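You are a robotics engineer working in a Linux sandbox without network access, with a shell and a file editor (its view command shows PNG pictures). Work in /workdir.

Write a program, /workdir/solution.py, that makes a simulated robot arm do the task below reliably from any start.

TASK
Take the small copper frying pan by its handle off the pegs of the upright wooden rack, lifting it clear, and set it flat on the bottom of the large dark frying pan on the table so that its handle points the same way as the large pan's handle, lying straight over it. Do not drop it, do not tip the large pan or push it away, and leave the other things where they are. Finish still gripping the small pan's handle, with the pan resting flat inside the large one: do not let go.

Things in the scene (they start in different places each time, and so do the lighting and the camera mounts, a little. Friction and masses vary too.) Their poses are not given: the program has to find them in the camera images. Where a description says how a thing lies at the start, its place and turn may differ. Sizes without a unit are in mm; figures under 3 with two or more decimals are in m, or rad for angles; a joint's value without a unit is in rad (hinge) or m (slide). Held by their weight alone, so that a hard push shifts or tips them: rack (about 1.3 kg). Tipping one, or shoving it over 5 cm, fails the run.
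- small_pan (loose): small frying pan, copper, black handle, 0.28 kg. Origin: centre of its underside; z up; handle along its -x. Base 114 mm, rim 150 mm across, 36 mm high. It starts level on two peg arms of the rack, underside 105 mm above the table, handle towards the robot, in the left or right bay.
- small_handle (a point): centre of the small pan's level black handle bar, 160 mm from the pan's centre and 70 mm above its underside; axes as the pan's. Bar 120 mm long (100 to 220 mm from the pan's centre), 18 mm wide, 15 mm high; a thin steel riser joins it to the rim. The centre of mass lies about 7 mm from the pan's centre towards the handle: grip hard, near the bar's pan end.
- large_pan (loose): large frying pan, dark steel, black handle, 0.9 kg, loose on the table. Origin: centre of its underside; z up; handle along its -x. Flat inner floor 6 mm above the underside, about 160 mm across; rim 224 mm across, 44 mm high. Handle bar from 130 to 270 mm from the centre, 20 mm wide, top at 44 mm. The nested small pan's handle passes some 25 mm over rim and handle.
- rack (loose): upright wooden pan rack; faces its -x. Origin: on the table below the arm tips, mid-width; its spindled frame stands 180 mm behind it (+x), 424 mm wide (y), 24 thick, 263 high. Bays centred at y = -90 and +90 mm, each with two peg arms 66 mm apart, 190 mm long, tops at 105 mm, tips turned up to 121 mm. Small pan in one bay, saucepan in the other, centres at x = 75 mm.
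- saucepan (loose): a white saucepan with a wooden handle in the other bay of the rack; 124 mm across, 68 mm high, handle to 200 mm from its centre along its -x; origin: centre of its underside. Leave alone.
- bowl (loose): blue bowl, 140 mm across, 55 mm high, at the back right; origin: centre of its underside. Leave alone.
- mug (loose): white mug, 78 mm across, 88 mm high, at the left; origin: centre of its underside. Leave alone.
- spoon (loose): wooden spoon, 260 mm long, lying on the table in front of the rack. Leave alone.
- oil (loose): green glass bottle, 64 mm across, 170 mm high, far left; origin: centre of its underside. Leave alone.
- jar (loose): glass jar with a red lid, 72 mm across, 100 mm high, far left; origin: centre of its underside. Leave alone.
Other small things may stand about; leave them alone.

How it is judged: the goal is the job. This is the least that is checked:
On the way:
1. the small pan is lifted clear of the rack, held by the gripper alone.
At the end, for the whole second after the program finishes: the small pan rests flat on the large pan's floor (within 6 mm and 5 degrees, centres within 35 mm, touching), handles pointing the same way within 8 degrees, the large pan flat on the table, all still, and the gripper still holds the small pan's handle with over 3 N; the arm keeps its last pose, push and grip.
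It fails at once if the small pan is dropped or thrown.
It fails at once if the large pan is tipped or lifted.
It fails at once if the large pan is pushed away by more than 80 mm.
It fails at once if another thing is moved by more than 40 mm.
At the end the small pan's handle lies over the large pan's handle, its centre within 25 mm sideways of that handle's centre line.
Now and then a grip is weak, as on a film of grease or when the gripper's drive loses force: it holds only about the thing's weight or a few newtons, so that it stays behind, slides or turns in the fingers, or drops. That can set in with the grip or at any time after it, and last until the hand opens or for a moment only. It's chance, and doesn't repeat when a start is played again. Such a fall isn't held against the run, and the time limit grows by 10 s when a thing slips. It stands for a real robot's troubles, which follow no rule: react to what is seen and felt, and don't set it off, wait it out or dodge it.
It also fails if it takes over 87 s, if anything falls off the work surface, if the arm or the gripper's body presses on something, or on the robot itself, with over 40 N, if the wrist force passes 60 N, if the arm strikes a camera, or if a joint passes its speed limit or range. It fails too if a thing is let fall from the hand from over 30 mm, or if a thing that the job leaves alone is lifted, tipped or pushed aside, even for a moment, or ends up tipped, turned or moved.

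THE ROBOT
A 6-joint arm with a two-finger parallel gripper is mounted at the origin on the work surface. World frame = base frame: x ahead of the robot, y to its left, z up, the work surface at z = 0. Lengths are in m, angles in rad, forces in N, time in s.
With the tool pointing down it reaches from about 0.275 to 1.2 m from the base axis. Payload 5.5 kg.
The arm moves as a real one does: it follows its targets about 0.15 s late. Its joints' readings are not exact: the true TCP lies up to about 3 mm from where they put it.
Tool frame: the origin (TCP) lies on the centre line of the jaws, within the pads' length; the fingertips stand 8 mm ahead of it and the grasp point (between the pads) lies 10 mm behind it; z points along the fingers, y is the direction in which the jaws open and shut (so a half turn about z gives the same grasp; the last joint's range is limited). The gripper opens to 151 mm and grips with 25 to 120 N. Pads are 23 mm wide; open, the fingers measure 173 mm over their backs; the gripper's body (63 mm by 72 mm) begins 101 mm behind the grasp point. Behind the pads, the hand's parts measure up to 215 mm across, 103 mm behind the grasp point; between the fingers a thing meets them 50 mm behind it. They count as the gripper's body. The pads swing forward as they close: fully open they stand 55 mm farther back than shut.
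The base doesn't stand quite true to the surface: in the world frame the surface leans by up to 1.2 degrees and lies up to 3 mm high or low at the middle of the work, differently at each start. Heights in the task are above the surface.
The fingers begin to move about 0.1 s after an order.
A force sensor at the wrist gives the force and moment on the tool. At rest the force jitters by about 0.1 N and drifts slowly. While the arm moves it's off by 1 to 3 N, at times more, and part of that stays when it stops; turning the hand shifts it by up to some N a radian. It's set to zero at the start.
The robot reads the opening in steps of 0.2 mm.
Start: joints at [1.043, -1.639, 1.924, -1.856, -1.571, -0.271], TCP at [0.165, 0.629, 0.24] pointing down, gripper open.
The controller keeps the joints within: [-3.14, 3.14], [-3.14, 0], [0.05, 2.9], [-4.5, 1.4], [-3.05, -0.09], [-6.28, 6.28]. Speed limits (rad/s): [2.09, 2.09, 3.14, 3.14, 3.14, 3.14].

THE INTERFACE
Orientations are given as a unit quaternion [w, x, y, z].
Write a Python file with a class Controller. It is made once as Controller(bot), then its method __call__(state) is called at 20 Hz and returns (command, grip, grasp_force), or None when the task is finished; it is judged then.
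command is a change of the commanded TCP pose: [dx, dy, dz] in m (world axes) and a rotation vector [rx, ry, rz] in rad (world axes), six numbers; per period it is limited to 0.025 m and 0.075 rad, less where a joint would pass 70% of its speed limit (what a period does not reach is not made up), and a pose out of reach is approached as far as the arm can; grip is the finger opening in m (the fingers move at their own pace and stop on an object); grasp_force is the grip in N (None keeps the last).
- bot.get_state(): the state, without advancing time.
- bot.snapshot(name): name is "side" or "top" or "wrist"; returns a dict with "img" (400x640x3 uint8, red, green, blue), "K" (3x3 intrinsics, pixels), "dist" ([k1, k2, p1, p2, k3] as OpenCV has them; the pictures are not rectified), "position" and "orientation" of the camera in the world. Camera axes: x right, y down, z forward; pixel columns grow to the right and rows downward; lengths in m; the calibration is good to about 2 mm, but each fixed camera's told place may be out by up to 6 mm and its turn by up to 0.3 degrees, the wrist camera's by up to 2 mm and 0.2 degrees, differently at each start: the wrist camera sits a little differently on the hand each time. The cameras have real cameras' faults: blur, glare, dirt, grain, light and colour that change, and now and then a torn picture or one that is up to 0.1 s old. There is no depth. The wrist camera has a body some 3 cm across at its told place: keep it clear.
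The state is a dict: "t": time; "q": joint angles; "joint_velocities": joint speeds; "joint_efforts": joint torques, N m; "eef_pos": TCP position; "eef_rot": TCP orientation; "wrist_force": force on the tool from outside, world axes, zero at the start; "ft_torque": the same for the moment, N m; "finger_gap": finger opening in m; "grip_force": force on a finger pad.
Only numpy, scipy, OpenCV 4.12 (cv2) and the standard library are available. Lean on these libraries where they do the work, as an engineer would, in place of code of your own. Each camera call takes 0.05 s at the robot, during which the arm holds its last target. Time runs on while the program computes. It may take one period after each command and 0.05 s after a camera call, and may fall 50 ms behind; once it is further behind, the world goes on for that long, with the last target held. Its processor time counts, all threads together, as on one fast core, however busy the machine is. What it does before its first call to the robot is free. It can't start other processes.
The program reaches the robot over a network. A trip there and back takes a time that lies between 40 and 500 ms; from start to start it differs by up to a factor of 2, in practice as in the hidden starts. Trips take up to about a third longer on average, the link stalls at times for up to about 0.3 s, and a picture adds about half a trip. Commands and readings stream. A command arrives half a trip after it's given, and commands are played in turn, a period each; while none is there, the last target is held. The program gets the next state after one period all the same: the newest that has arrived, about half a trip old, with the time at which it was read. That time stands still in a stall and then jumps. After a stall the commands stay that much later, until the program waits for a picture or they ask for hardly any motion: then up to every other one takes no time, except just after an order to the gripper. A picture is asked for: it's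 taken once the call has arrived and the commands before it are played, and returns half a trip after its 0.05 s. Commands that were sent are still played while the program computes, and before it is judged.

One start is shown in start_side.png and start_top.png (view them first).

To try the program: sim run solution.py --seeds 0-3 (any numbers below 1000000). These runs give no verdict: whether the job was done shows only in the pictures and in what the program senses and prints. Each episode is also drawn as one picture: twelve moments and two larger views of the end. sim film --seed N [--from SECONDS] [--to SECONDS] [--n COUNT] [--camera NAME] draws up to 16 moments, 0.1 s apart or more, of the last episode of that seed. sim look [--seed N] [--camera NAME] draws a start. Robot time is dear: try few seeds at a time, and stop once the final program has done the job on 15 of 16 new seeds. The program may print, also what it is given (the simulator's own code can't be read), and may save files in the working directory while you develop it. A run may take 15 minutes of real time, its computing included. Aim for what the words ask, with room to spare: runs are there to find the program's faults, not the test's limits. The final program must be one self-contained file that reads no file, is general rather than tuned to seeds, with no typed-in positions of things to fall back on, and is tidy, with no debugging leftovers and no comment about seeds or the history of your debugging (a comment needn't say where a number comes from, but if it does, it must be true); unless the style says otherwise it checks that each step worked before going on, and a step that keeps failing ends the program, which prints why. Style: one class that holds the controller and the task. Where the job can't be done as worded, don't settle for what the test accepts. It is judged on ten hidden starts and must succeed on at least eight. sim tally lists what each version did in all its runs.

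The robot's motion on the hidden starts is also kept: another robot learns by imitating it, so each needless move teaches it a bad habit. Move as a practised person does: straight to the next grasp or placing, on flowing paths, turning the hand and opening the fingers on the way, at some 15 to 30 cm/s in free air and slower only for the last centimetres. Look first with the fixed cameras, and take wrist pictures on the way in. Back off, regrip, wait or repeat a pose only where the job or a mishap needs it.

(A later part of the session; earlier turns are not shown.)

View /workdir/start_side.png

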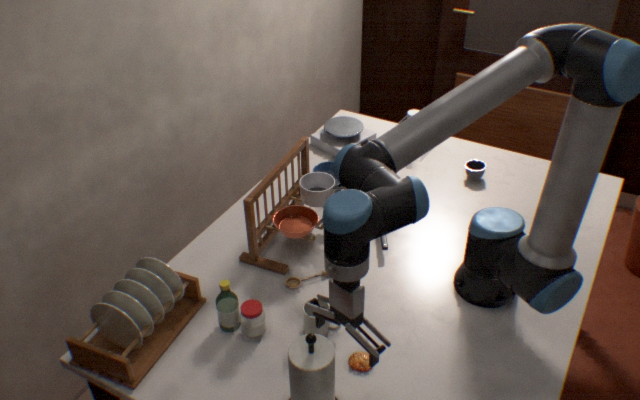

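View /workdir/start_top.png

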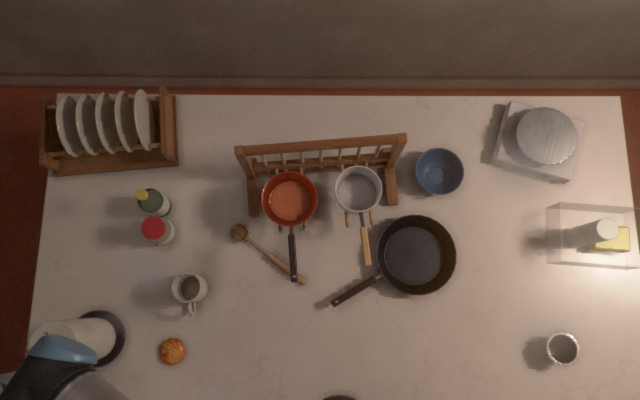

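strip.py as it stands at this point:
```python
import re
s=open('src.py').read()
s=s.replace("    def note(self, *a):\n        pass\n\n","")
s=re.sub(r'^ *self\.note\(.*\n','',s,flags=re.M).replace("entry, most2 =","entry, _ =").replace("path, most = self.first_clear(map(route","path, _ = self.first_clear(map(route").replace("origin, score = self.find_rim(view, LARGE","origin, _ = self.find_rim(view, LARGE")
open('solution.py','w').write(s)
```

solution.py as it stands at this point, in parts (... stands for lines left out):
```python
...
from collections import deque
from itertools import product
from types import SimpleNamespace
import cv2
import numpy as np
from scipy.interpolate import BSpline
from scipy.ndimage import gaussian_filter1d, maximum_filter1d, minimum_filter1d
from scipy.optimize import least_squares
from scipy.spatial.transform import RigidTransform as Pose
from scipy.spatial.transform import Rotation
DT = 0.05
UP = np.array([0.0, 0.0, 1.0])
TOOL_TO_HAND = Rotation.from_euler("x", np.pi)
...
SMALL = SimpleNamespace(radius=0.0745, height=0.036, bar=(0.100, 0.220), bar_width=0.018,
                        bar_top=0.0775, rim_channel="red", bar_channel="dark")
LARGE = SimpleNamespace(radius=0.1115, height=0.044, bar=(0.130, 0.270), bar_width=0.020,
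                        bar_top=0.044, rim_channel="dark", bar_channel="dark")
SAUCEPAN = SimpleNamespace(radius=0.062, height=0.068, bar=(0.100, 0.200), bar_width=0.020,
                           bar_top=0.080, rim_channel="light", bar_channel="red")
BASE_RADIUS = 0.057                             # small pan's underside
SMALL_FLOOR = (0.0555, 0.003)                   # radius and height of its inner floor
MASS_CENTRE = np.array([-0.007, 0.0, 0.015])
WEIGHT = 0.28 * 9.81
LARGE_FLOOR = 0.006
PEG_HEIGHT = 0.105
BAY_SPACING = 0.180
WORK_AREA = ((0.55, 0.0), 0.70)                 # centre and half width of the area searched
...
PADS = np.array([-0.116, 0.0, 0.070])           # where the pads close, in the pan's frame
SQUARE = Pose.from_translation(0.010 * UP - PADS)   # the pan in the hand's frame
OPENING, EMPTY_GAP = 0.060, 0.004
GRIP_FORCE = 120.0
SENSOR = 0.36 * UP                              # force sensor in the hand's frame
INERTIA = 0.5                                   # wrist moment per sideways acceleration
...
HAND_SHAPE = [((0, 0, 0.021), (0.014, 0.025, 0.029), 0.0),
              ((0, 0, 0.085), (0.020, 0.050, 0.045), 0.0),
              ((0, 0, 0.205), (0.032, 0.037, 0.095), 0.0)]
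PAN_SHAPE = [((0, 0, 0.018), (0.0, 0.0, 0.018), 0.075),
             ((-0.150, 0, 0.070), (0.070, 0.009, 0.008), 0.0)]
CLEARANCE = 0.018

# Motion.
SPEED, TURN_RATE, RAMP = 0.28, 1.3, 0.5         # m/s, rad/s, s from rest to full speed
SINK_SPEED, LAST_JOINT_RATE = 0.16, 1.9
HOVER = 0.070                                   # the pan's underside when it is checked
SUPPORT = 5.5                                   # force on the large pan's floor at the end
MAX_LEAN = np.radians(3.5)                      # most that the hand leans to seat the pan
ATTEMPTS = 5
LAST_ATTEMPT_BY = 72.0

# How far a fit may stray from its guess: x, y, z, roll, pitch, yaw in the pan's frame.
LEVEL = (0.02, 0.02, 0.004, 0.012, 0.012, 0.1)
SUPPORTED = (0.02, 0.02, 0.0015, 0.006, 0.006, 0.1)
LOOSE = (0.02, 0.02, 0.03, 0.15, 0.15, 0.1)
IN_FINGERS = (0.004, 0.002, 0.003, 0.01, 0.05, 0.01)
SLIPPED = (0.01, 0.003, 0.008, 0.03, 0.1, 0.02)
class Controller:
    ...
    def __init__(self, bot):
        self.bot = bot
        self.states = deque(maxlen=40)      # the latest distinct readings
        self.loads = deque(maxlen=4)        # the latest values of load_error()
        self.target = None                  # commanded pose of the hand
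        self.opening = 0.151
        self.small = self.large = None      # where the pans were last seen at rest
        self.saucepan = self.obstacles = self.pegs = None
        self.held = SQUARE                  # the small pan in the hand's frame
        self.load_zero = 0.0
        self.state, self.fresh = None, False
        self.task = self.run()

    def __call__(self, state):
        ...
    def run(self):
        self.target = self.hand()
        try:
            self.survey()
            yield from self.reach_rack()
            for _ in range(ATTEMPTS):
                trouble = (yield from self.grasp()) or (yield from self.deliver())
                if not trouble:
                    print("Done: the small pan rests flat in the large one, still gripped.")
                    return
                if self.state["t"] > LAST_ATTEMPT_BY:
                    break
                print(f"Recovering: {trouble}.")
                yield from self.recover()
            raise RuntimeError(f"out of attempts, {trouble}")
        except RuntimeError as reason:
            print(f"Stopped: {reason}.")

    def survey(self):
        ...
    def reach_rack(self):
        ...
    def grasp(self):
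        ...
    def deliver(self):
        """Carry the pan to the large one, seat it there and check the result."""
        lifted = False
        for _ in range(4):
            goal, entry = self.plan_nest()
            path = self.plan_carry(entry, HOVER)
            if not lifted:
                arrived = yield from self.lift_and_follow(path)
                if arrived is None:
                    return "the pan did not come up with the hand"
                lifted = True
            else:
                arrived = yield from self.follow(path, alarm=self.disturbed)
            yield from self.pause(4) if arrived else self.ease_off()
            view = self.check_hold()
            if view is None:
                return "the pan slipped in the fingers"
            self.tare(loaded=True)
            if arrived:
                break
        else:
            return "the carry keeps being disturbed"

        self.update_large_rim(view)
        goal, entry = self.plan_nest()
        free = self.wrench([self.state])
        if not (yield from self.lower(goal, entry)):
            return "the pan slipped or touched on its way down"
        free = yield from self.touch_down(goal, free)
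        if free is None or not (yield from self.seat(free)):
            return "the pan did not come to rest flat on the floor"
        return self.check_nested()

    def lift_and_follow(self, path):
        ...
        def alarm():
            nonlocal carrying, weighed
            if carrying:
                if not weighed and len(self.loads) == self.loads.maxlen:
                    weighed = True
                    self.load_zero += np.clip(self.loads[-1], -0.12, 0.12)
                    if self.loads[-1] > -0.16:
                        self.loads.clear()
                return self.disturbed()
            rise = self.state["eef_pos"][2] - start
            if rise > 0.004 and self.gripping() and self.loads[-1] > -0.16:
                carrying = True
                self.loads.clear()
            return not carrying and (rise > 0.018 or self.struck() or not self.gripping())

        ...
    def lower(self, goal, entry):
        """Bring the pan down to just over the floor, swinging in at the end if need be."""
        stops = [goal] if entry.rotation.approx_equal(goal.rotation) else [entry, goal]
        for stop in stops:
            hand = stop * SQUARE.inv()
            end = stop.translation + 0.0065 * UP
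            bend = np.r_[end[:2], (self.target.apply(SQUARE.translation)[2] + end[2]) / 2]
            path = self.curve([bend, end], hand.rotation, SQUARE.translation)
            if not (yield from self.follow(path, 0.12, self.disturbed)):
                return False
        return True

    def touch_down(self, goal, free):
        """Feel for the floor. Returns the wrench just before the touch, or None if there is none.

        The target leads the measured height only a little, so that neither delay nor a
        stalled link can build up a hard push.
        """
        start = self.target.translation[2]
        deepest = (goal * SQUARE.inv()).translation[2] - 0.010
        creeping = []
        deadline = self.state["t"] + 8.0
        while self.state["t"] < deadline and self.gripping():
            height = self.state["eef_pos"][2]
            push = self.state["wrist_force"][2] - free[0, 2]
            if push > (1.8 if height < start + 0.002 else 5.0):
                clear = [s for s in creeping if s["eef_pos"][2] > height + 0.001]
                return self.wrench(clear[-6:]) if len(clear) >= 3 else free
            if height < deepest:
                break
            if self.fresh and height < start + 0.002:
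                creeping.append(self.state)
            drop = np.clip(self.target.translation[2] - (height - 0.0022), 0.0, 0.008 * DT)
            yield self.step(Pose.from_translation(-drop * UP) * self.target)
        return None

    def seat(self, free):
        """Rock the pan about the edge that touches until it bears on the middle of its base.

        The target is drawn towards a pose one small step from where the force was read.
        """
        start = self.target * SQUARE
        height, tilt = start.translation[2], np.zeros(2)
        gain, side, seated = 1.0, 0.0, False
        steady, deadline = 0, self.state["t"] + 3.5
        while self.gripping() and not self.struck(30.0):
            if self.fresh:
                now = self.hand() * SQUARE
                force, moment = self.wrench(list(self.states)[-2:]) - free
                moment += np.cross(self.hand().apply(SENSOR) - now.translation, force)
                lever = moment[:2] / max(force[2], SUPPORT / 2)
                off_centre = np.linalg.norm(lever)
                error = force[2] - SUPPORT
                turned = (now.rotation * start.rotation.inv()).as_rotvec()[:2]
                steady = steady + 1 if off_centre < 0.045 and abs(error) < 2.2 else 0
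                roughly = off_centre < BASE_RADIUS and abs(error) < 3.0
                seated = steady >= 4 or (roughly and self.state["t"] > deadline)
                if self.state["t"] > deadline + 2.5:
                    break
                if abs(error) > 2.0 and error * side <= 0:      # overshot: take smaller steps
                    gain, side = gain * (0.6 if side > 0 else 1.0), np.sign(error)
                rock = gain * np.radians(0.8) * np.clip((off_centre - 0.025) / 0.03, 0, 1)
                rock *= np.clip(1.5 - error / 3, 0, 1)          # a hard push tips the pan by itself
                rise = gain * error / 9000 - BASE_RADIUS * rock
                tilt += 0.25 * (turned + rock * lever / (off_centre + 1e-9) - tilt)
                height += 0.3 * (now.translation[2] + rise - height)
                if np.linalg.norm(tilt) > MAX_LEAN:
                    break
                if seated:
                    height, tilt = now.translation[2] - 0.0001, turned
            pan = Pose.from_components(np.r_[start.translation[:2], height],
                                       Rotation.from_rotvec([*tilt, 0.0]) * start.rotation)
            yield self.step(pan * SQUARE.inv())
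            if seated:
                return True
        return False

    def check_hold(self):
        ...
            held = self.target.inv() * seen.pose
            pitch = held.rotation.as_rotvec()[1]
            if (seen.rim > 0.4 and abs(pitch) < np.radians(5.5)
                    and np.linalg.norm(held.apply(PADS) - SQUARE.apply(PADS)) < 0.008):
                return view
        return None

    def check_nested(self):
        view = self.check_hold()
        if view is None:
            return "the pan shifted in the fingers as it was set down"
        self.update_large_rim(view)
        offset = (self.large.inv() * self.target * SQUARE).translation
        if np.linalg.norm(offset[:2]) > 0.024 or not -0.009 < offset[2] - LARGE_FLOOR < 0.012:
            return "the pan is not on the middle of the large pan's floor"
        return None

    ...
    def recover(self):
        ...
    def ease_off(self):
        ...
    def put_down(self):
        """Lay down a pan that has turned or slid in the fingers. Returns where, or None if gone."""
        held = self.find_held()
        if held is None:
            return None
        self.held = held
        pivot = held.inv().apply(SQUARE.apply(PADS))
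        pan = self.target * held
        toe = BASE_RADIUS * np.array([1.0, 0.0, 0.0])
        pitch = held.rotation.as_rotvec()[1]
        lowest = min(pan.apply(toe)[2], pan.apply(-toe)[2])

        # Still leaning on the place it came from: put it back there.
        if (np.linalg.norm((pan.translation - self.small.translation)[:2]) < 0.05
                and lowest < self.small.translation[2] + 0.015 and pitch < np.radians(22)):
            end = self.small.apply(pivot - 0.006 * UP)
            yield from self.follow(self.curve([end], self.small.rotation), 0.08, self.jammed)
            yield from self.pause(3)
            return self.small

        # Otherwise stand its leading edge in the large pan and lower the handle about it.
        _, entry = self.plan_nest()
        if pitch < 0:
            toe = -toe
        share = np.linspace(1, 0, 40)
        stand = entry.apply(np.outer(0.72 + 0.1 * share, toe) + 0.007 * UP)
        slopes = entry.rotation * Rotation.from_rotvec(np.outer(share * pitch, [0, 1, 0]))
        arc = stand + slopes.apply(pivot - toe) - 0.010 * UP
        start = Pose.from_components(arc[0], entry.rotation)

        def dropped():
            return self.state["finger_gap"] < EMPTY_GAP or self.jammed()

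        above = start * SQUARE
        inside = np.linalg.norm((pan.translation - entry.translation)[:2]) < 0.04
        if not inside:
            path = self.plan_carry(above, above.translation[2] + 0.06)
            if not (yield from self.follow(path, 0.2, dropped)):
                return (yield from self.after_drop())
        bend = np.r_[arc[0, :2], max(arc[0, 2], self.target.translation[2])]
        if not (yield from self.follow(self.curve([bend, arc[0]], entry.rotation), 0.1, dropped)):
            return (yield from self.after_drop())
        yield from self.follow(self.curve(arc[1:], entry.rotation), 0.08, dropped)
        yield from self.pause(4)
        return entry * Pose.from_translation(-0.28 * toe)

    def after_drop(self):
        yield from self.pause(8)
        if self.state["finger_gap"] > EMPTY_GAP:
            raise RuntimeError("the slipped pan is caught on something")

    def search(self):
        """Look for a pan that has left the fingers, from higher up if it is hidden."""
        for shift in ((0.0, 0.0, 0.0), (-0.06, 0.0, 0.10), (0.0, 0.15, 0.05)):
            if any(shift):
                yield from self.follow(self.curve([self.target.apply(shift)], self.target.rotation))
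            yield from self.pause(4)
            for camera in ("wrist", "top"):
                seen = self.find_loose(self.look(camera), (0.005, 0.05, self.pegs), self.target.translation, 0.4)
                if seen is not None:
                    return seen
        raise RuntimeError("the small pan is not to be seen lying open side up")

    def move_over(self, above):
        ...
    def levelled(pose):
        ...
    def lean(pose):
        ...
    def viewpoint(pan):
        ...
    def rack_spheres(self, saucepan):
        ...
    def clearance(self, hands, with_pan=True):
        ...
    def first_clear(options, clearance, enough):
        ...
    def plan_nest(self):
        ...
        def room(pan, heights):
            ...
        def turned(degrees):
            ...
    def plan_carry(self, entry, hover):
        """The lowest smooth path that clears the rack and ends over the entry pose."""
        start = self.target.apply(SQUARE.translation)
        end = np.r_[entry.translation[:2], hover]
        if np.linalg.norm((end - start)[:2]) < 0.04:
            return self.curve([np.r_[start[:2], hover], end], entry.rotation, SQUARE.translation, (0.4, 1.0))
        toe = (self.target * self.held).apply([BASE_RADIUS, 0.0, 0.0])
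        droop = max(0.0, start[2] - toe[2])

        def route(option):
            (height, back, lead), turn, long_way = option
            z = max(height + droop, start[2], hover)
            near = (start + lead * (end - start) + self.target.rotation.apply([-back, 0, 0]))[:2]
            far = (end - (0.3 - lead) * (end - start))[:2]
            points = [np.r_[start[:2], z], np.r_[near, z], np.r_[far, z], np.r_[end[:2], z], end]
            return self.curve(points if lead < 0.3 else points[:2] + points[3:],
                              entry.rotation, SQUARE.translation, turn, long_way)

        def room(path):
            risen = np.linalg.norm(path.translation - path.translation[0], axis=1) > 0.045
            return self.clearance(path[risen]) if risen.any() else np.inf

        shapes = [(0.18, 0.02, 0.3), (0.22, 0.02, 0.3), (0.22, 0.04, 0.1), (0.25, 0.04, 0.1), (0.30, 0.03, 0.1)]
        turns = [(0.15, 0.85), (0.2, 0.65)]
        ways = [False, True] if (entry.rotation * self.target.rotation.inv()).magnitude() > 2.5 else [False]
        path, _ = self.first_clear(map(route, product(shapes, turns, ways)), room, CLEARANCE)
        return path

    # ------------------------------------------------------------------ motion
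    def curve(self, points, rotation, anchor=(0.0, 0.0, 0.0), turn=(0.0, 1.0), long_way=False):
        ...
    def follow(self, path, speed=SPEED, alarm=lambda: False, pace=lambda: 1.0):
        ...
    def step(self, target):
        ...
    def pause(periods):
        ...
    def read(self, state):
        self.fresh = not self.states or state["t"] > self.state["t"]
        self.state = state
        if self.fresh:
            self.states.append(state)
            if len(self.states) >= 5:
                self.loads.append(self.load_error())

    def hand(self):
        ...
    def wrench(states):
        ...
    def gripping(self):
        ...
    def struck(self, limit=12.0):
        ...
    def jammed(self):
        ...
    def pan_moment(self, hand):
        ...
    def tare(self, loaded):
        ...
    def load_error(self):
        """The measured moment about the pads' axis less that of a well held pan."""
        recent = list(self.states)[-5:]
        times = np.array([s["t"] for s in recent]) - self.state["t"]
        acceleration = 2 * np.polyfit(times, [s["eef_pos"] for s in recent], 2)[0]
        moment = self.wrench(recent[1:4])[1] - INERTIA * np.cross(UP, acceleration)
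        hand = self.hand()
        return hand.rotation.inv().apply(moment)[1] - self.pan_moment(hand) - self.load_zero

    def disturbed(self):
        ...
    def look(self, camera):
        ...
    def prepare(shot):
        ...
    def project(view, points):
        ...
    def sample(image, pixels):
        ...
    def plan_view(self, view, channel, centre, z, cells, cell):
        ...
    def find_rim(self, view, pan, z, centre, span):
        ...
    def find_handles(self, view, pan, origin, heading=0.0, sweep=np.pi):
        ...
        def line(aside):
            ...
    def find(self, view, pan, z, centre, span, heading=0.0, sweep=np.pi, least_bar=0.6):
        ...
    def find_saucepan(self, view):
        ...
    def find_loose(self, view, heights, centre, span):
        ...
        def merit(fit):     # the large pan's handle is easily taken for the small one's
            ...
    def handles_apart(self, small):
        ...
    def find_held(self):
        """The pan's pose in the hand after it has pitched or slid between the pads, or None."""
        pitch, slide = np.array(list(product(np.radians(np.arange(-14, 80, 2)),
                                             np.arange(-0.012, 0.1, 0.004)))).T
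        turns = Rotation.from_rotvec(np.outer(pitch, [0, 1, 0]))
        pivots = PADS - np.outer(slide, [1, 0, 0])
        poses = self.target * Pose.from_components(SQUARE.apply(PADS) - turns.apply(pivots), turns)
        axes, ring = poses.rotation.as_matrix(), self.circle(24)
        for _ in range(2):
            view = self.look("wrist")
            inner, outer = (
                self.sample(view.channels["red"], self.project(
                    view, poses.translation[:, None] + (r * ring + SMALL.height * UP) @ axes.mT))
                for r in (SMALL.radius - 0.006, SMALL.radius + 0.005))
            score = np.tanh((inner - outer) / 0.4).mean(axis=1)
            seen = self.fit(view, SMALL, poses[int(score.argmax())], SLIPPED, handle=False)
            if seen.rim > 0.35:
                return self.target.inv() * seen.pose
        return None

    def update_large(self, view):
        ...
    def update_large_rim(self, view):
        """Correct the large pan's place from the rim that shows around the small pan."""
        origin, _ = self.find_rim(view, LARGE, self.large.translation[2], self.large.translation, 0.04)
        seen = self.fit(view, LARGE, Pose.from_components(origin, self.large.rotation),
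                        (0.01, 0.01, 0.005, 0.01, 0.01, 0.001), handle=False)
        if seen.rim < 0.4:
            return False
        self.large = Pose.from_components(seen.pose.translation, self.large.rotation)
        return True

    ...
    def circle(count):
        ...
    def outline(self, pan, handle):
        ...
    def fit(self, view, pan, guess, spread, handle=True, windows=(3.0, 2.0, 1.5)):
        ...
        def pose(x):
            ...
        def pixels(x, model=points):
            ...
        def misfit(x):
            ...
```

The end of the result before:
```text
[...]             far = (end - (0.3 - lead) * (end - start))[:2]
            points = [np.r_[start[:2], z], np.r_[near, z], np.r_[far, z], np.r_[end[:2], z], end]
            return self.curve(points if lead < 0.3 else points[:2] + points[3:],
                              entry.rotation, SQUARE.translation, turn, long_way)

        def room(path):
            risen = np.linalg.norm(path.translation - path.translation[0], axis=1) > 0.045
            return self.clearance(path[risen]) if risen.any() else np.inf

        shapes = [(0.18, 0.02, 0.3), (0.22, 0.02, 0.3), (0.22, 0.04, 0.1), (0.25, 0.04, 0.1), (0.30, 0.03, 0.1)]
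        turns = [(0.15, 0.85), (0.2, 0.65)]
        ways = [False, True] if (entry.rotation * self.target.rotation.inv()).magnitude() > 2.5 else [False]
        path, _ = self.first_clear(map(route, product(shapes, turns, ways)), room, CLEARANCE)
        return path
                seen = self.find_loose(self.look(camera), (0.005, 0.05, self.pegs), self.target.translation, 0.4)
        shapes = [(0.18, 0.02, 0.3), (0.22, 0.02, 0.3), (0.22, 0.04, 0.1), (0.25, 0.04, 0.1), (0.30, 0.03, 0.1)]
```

```bash
cd /workdir; python3 - <<'E'
s=open('src.py').read()
def rep(a,b,n=1):
    global s
    assert s.count(a)==n,(s.count(a),a); s=s.replace(a,b)
rep('''            push = self.state["wrist_force"][2] - free[0, 2]
            if push > (1.8 if height < start + 0.002 else 5.0):
''','''            if len(creeping) >= 4:      # the sensor is at its best while the arm creeps
                limit = np.median([s["wrist_force"][2] for s in creeping]) + 1.5
            else:
                limit = free[0, 2] + (3.0 if height < start + 0.002 else 5.0)
            if self.state["wrist_force"][2] > limit:
''')
rep('''                rock *= np.clip(1.5 - error / 3, 0, 1)          # a hard push tips the pan by itself
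''','''                # The lever means nothing without contact, and a hard push tips the pan by itself.
                rock *= np.interp(force[2], [0.8, 1.6, SUPPORT + 1.5, SUPPORT + 4.5], [0, 1, 1, 0])
''')
rep('''        if held is None:
            return None
''','''        if held is None or self.state["finger_gap"] < EMPTY_GAP:
            return None
''')
rep("if seen.rim > 0.35:","if seen.rim > 0.45:")
rep("deque(maxlen=40) ","deque(maxlen=5)  ")
rep("if len(self.states) >= 5:","if len(self.states) == self.states.maxlen:")
rep("recent = list(self.states)[-5:]","recent = list(self.states)")
rep('''        if seen.rim < 0.4:
            return False
        self.large = Pose.from_components(seen.pose.translation, self.large.rotation)
        return True
''','''        if seen.rim > 0.4:
            self.large = Pose.from_components(seen.pose.translation, self.large.rotation)
''')
rep('''                if not trouble:
                    print("Done: the small pan rests flat in the large one, still gripped.")
''','''                if not trouble:
                    offset = 1000 * np.linalg.norm(self.nested_offset()[:2])
                    lean = np.degrees(self.lean(self.target))
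                    print(f"Done: the pan is seated {offset:.0f} mm off centre, the hand leans {lean:.1f} deg.")
''')
rep('''    def check_nested(self):
''','''    def nested_offset(self):
        return (self.large.inv() * self.target * SQUARE).translation - LARGE_FLOOR * UP

    def check_nested(self):
''')
rep("offset = (self.large.inv() * self.target * SQUARE).translation\n","offset = self.nested_offset()\n")
rep("-0.009 < offset[2] - LARGE_FLOOR < 0.012","-0.009 < offset[2] < 0.012")
rep('''                seen = self.find_loose(self.look(camera), (0.005, 0.05, self.pegs), self.target.translation, 0.4)
''','''                view = self.look(camera)
                seen = self.find_loose(view, (0.005, 0.05, self.pegs), self.target.translation, 0.4)
''')
rep('''        shapes = [(0.18, 0.02, 0.3), (0.22, 0.02, 0.3), (0.22, 0.04, 0.1), (0.25, 0.04, 0.1), (0.30, 0.03, 0.1)]
''','''        # Height, how far the path bows away from the rack, and how round its corners are.
        shapes = [(0.18, 0.02, 0.3), (0.22, 0.02, 0.3), (0.22, 0.04, 0.1), (0.25, 0.04, 0.1),
                  (0.30, 0.03, 0.1)]
''')
rep("                if not weighed and len(self.loads) == self.loads.maxlen:\n                    weighed = True\n","                if not weighed and len(self.loads) == self.loads.maxlen:\n                    weighed = True      # allow for this pan's own weight\n")
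rep("SINK_SPEED, LAST_JOINT_RATE = 0.16, 1.9\n","SINK_SPEED, LAST_JOINT_RATE = 0.16, 1.9         # m/s downwards, rad/s\n")
rep("LAST_ATTEMPT_BY = 72.0\n","LAST_ATTEMPT_BY = 72.0                          # s\n")
rep("        self.saucepan = self.obstacles = self.pegs = None\n","        self.saucepan = self.obstacles = None\n        self.pegs = PEG_HEIGHT              # height of the pegs' tops, as measured\n")
rep("    def after_drop(self):\n",'    def after_drop(self):\n        """A lay-down was cut short: go on to a search only if the fingers are empty."""\n')
rep("0.0065 * UP","0.006 * UP")
rep("            goal, entry = self.plan_nest()\n            path","            _, entry = self.plan_nest()\n            path")
rep('''                    print(f"Done: the pan is seated {offset:.0f} mm off centre, the hand leans {lean:.1f} deg.")''','''                    print(f"Done: pan seated {offset:.0f} mm off centre, hand leaning {lean:.1f} deg.")''')
open('src.py','w').write(s)
E
python3 strip.py; grep -n "note" solution.py; sim run solution.py --seeds 1000-1007
```

```text
seed 1000: ran (16.67 s, 0.15 s of it while the program computed)
  peaks (forces smoothed over 0.04 s; joint_speed as a share of its limit): {'wrist_N': 8.77, 'joint_speed': 0.28}
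  printed:
    Done: pan seated 2 mm off centre, hand leaning 0.1 deg.
seed 1001: ran (16.27 s, 0.22 s of it while the program computed)
  peaks (forces smoothed over 0.04 s; joint_speed as a share of its limit): {'wrist_N': 6.44, 'joint_speed': 0.56}
  printed:
    Done: pan seated 1 mm off centre, hand leaning 0.6 deg.
seed 1002: ran (15.46 s, 0.16 s of it while the program computed)
  peaks (forces smoothed over 0.04 s; joint_speed as a share of its limit): {'wrist_N': 9.83, 'joint_speed': 0.29}
  printed:
    Done: pan seated 1 mm off centre, hand leaning 0.3 deg.
seed 1003: ran (14.07 s, 0.21 s of it while the program computed)
  peaks (forces smoothed over 0.04 s; joint_speed as a share of its limit): {'wrist_N': 6.6, 'joint_speed': 0.55}
  printed:
    Done: pan seated 1 mm off centre, hand leaning 0.4 deg.
seed 1004: ran (15.3 s, 0.14 s of it while the program computed)
  peaks (forces smoothed over 0.04 s; joint_speed as a share of its limit): {'wrist_N': 5.99, 'joint_speed': 0.54}
  printed:
    Done: pan seated 0 mm off centre, hand leaning 1.4 deg.
seed 1005: ran (16.71 s, 0.22 s of it while the program computed)
  peaks (forces smoothed over 0.04 s; joint_speed as a share of its limit): {'wrist_N': 8.97, 'joint_speed': 0.31}
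  printed:
    Done: pan seated 1 mm off centre, hand leaning 0.7 deg.
seed 1006: ran (15.77 s, 0.16 s of it while the program computed)
  peaks (forces smoothed over 0.04 s; joint_speed as a share of its limit): {'wrist_N': 8.92, 'joint_speed': 0.3}
  printed:
    Done: pan seated 3 mm off centre, hand leaning 1.1 deg.
seed 1007: ran (15.41 s, 0.21 s of it while the program computed)
  peaks (forces smoothed over 0.04 s; joint_speed as a share of its limit): {'wrist_N': 5.64, 'joint_speed': 0.43}
  printed:
    Done: pan seated 0 mm off centre, hand leaning 0.9 deg.
seed 1000 drawn, picture: /workdir/pics/film_47_1000.png
seed 1001 drawn, picture: /workdir/pics/film_47_1001.png
seed 1002 drawn, picture: /workdir/pics/film_47_1002.png
seed 1003 drawn, picture: /workdir/pics/film_47_1003.png
seed 1004 drawn, picture: /workdir/pics/film_47_1004.png
seed 1005 drawn, picture: /workdir/pics/film_47_1005.png
seed 1006 drawn, picture: /workdir/pics/film_47_1006.png
seed 1007 drawn, picture: /workdir/pics/film_47_1007.png
8 run
```

```bash
cd /workdir; sim run solution.py --seeds 1008-1015 | grep -v drawn; cat > ends.py <<'E'
import cv2,glob,sys,numpy as np
ims=[]
for s in range(int(sys.argv[1]),int(sys.argv[2])):
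    im=cv2.imread(sorted(glob.glob(f'pics/film_*_{s}.png'))[-1])[675:]; im=np.hstack([im[:400,140:480],im[50:450,700:1200]]); cv2.putText(im,str(s),(5,20),0,.7,(0,255,255),2); ims.append(im)
cv2.imwrite(sys.argv[3],np.vstack([np.hstack(ims[i:i+2]) for i in range(0,len(ims),2)]))
E
python3 ends.py 1000 1008 pics/e1.png; python3 ends.py 1008 1016 pics/e2.png; sim tally | tail -4
```

View /workdir/pics/e1.png

View /workdir/pics/e2.png

```text
seed 1008: ran (15.38 s, 0.3 s of it while the program computed)
  peaks (forces smoothed over 0.04 s; joint_speed as a share of its limit): {'wrist_N': 5.44, 'joint_speed': 0.52}
  printed:
    Done: pan seated 0 mm off centre, hand leaning 0.7 deg.
seed 1009: ran (15.99 s, 0.25 s of it while the program computed)
  peaks (forces smoothed over 0.04 s; joint_speed as a share of its limit): {'wrist_N': 5.22, 'joint_speed': 0.54}
  printed:
    Done: pan seated 1 mm off centre, hand leaning 1.4 deg.
seed 1010: ran (14.75 s, 0.22 s of it while the program computed)
  peaks (forces smoothed over 0.04 s; joint_speed as a share of its limit): {'wrist_N': 5.72, 'joint_speed': 0.5}
  printed:
    Done: pan seated 0 mm off centre, hand leaning 1.0 deg.
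seed 1011: ran (15.02 s, 0.21 s of it while the program computed)
  peaks (forces smoothed over 0.04 s; joint_speed as a share of its limit): {'wrist_N': 8.59, 'joint_speed': 0.4}
  printed:
    Done: pan seated 2 mm off centre, hand leaning 0.4 deg.
seed 1012: ran (16.75 s, 0.2 s of it while the program computed)
  peaks (forces smoothed over 0.04 s; joint_speed as a share of its limit): {'wrist_N': 6.71, 'joint_speed': 0.28}
  printed:
    Done: pan seated 2 mm off centre, hand leaning 0.1 deg.
seed 1013: ran (14.78 s, 0.24 s of it while the program computed)
  peaks (forces smoothed over 0.04 s; joint_speed as a share of its limit): {'wrist_N': 6.79, 'joint_speed': 0.31}
  printed:
    Done: pan seated 3 mm off centre, hand leaning 0.2 deg.
seed 1014: ran (13.9 s, 0.23 s of it while the program computed)
  peaks (forces smoothed over 0.04 s; joint_speed as a share of its limit): {'wrist_N': 5.66, 'joint_speed': 0.43}
  printed:
    Done: pan seated 4 mm off centre, hand leaning 0.2 deg.
seed 1015: ran (16.77 s, 0.28 s of it while the program computed)
  peaks (forces smoothed over 0.04 s; joint_speed as a share of its limit): {'wrist_N': 6.63, 'joint_speed': 0.34}
  printed:
    Done: pan seated 0 mm off centre, hand leaning 1.3 deg.
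8 run
version 13, i2.py: 1 runs, on seeds 13; peak wrist force 10 N, highest fall 4 mm, largest shift of a thing to be left alone 0 mm
version 14, i3.py: 1 runs, on seeds 10; peak wrist force 8 N, highest fall 0 mm, largest shift of a thing to be left alone 0 mm
version 15, i1.py: 1 runs, on seeds 11; peak wrist force 16 N, highest fall 2 mm, largest shift of a thing to be left alone 0 mm
version 16, solution.py as it stands: 16 runs, on seeds 1000-1015; peak wrist force 10 N, highest fall 0 mm, largest shift of a thing to be left alone 0 mm
```

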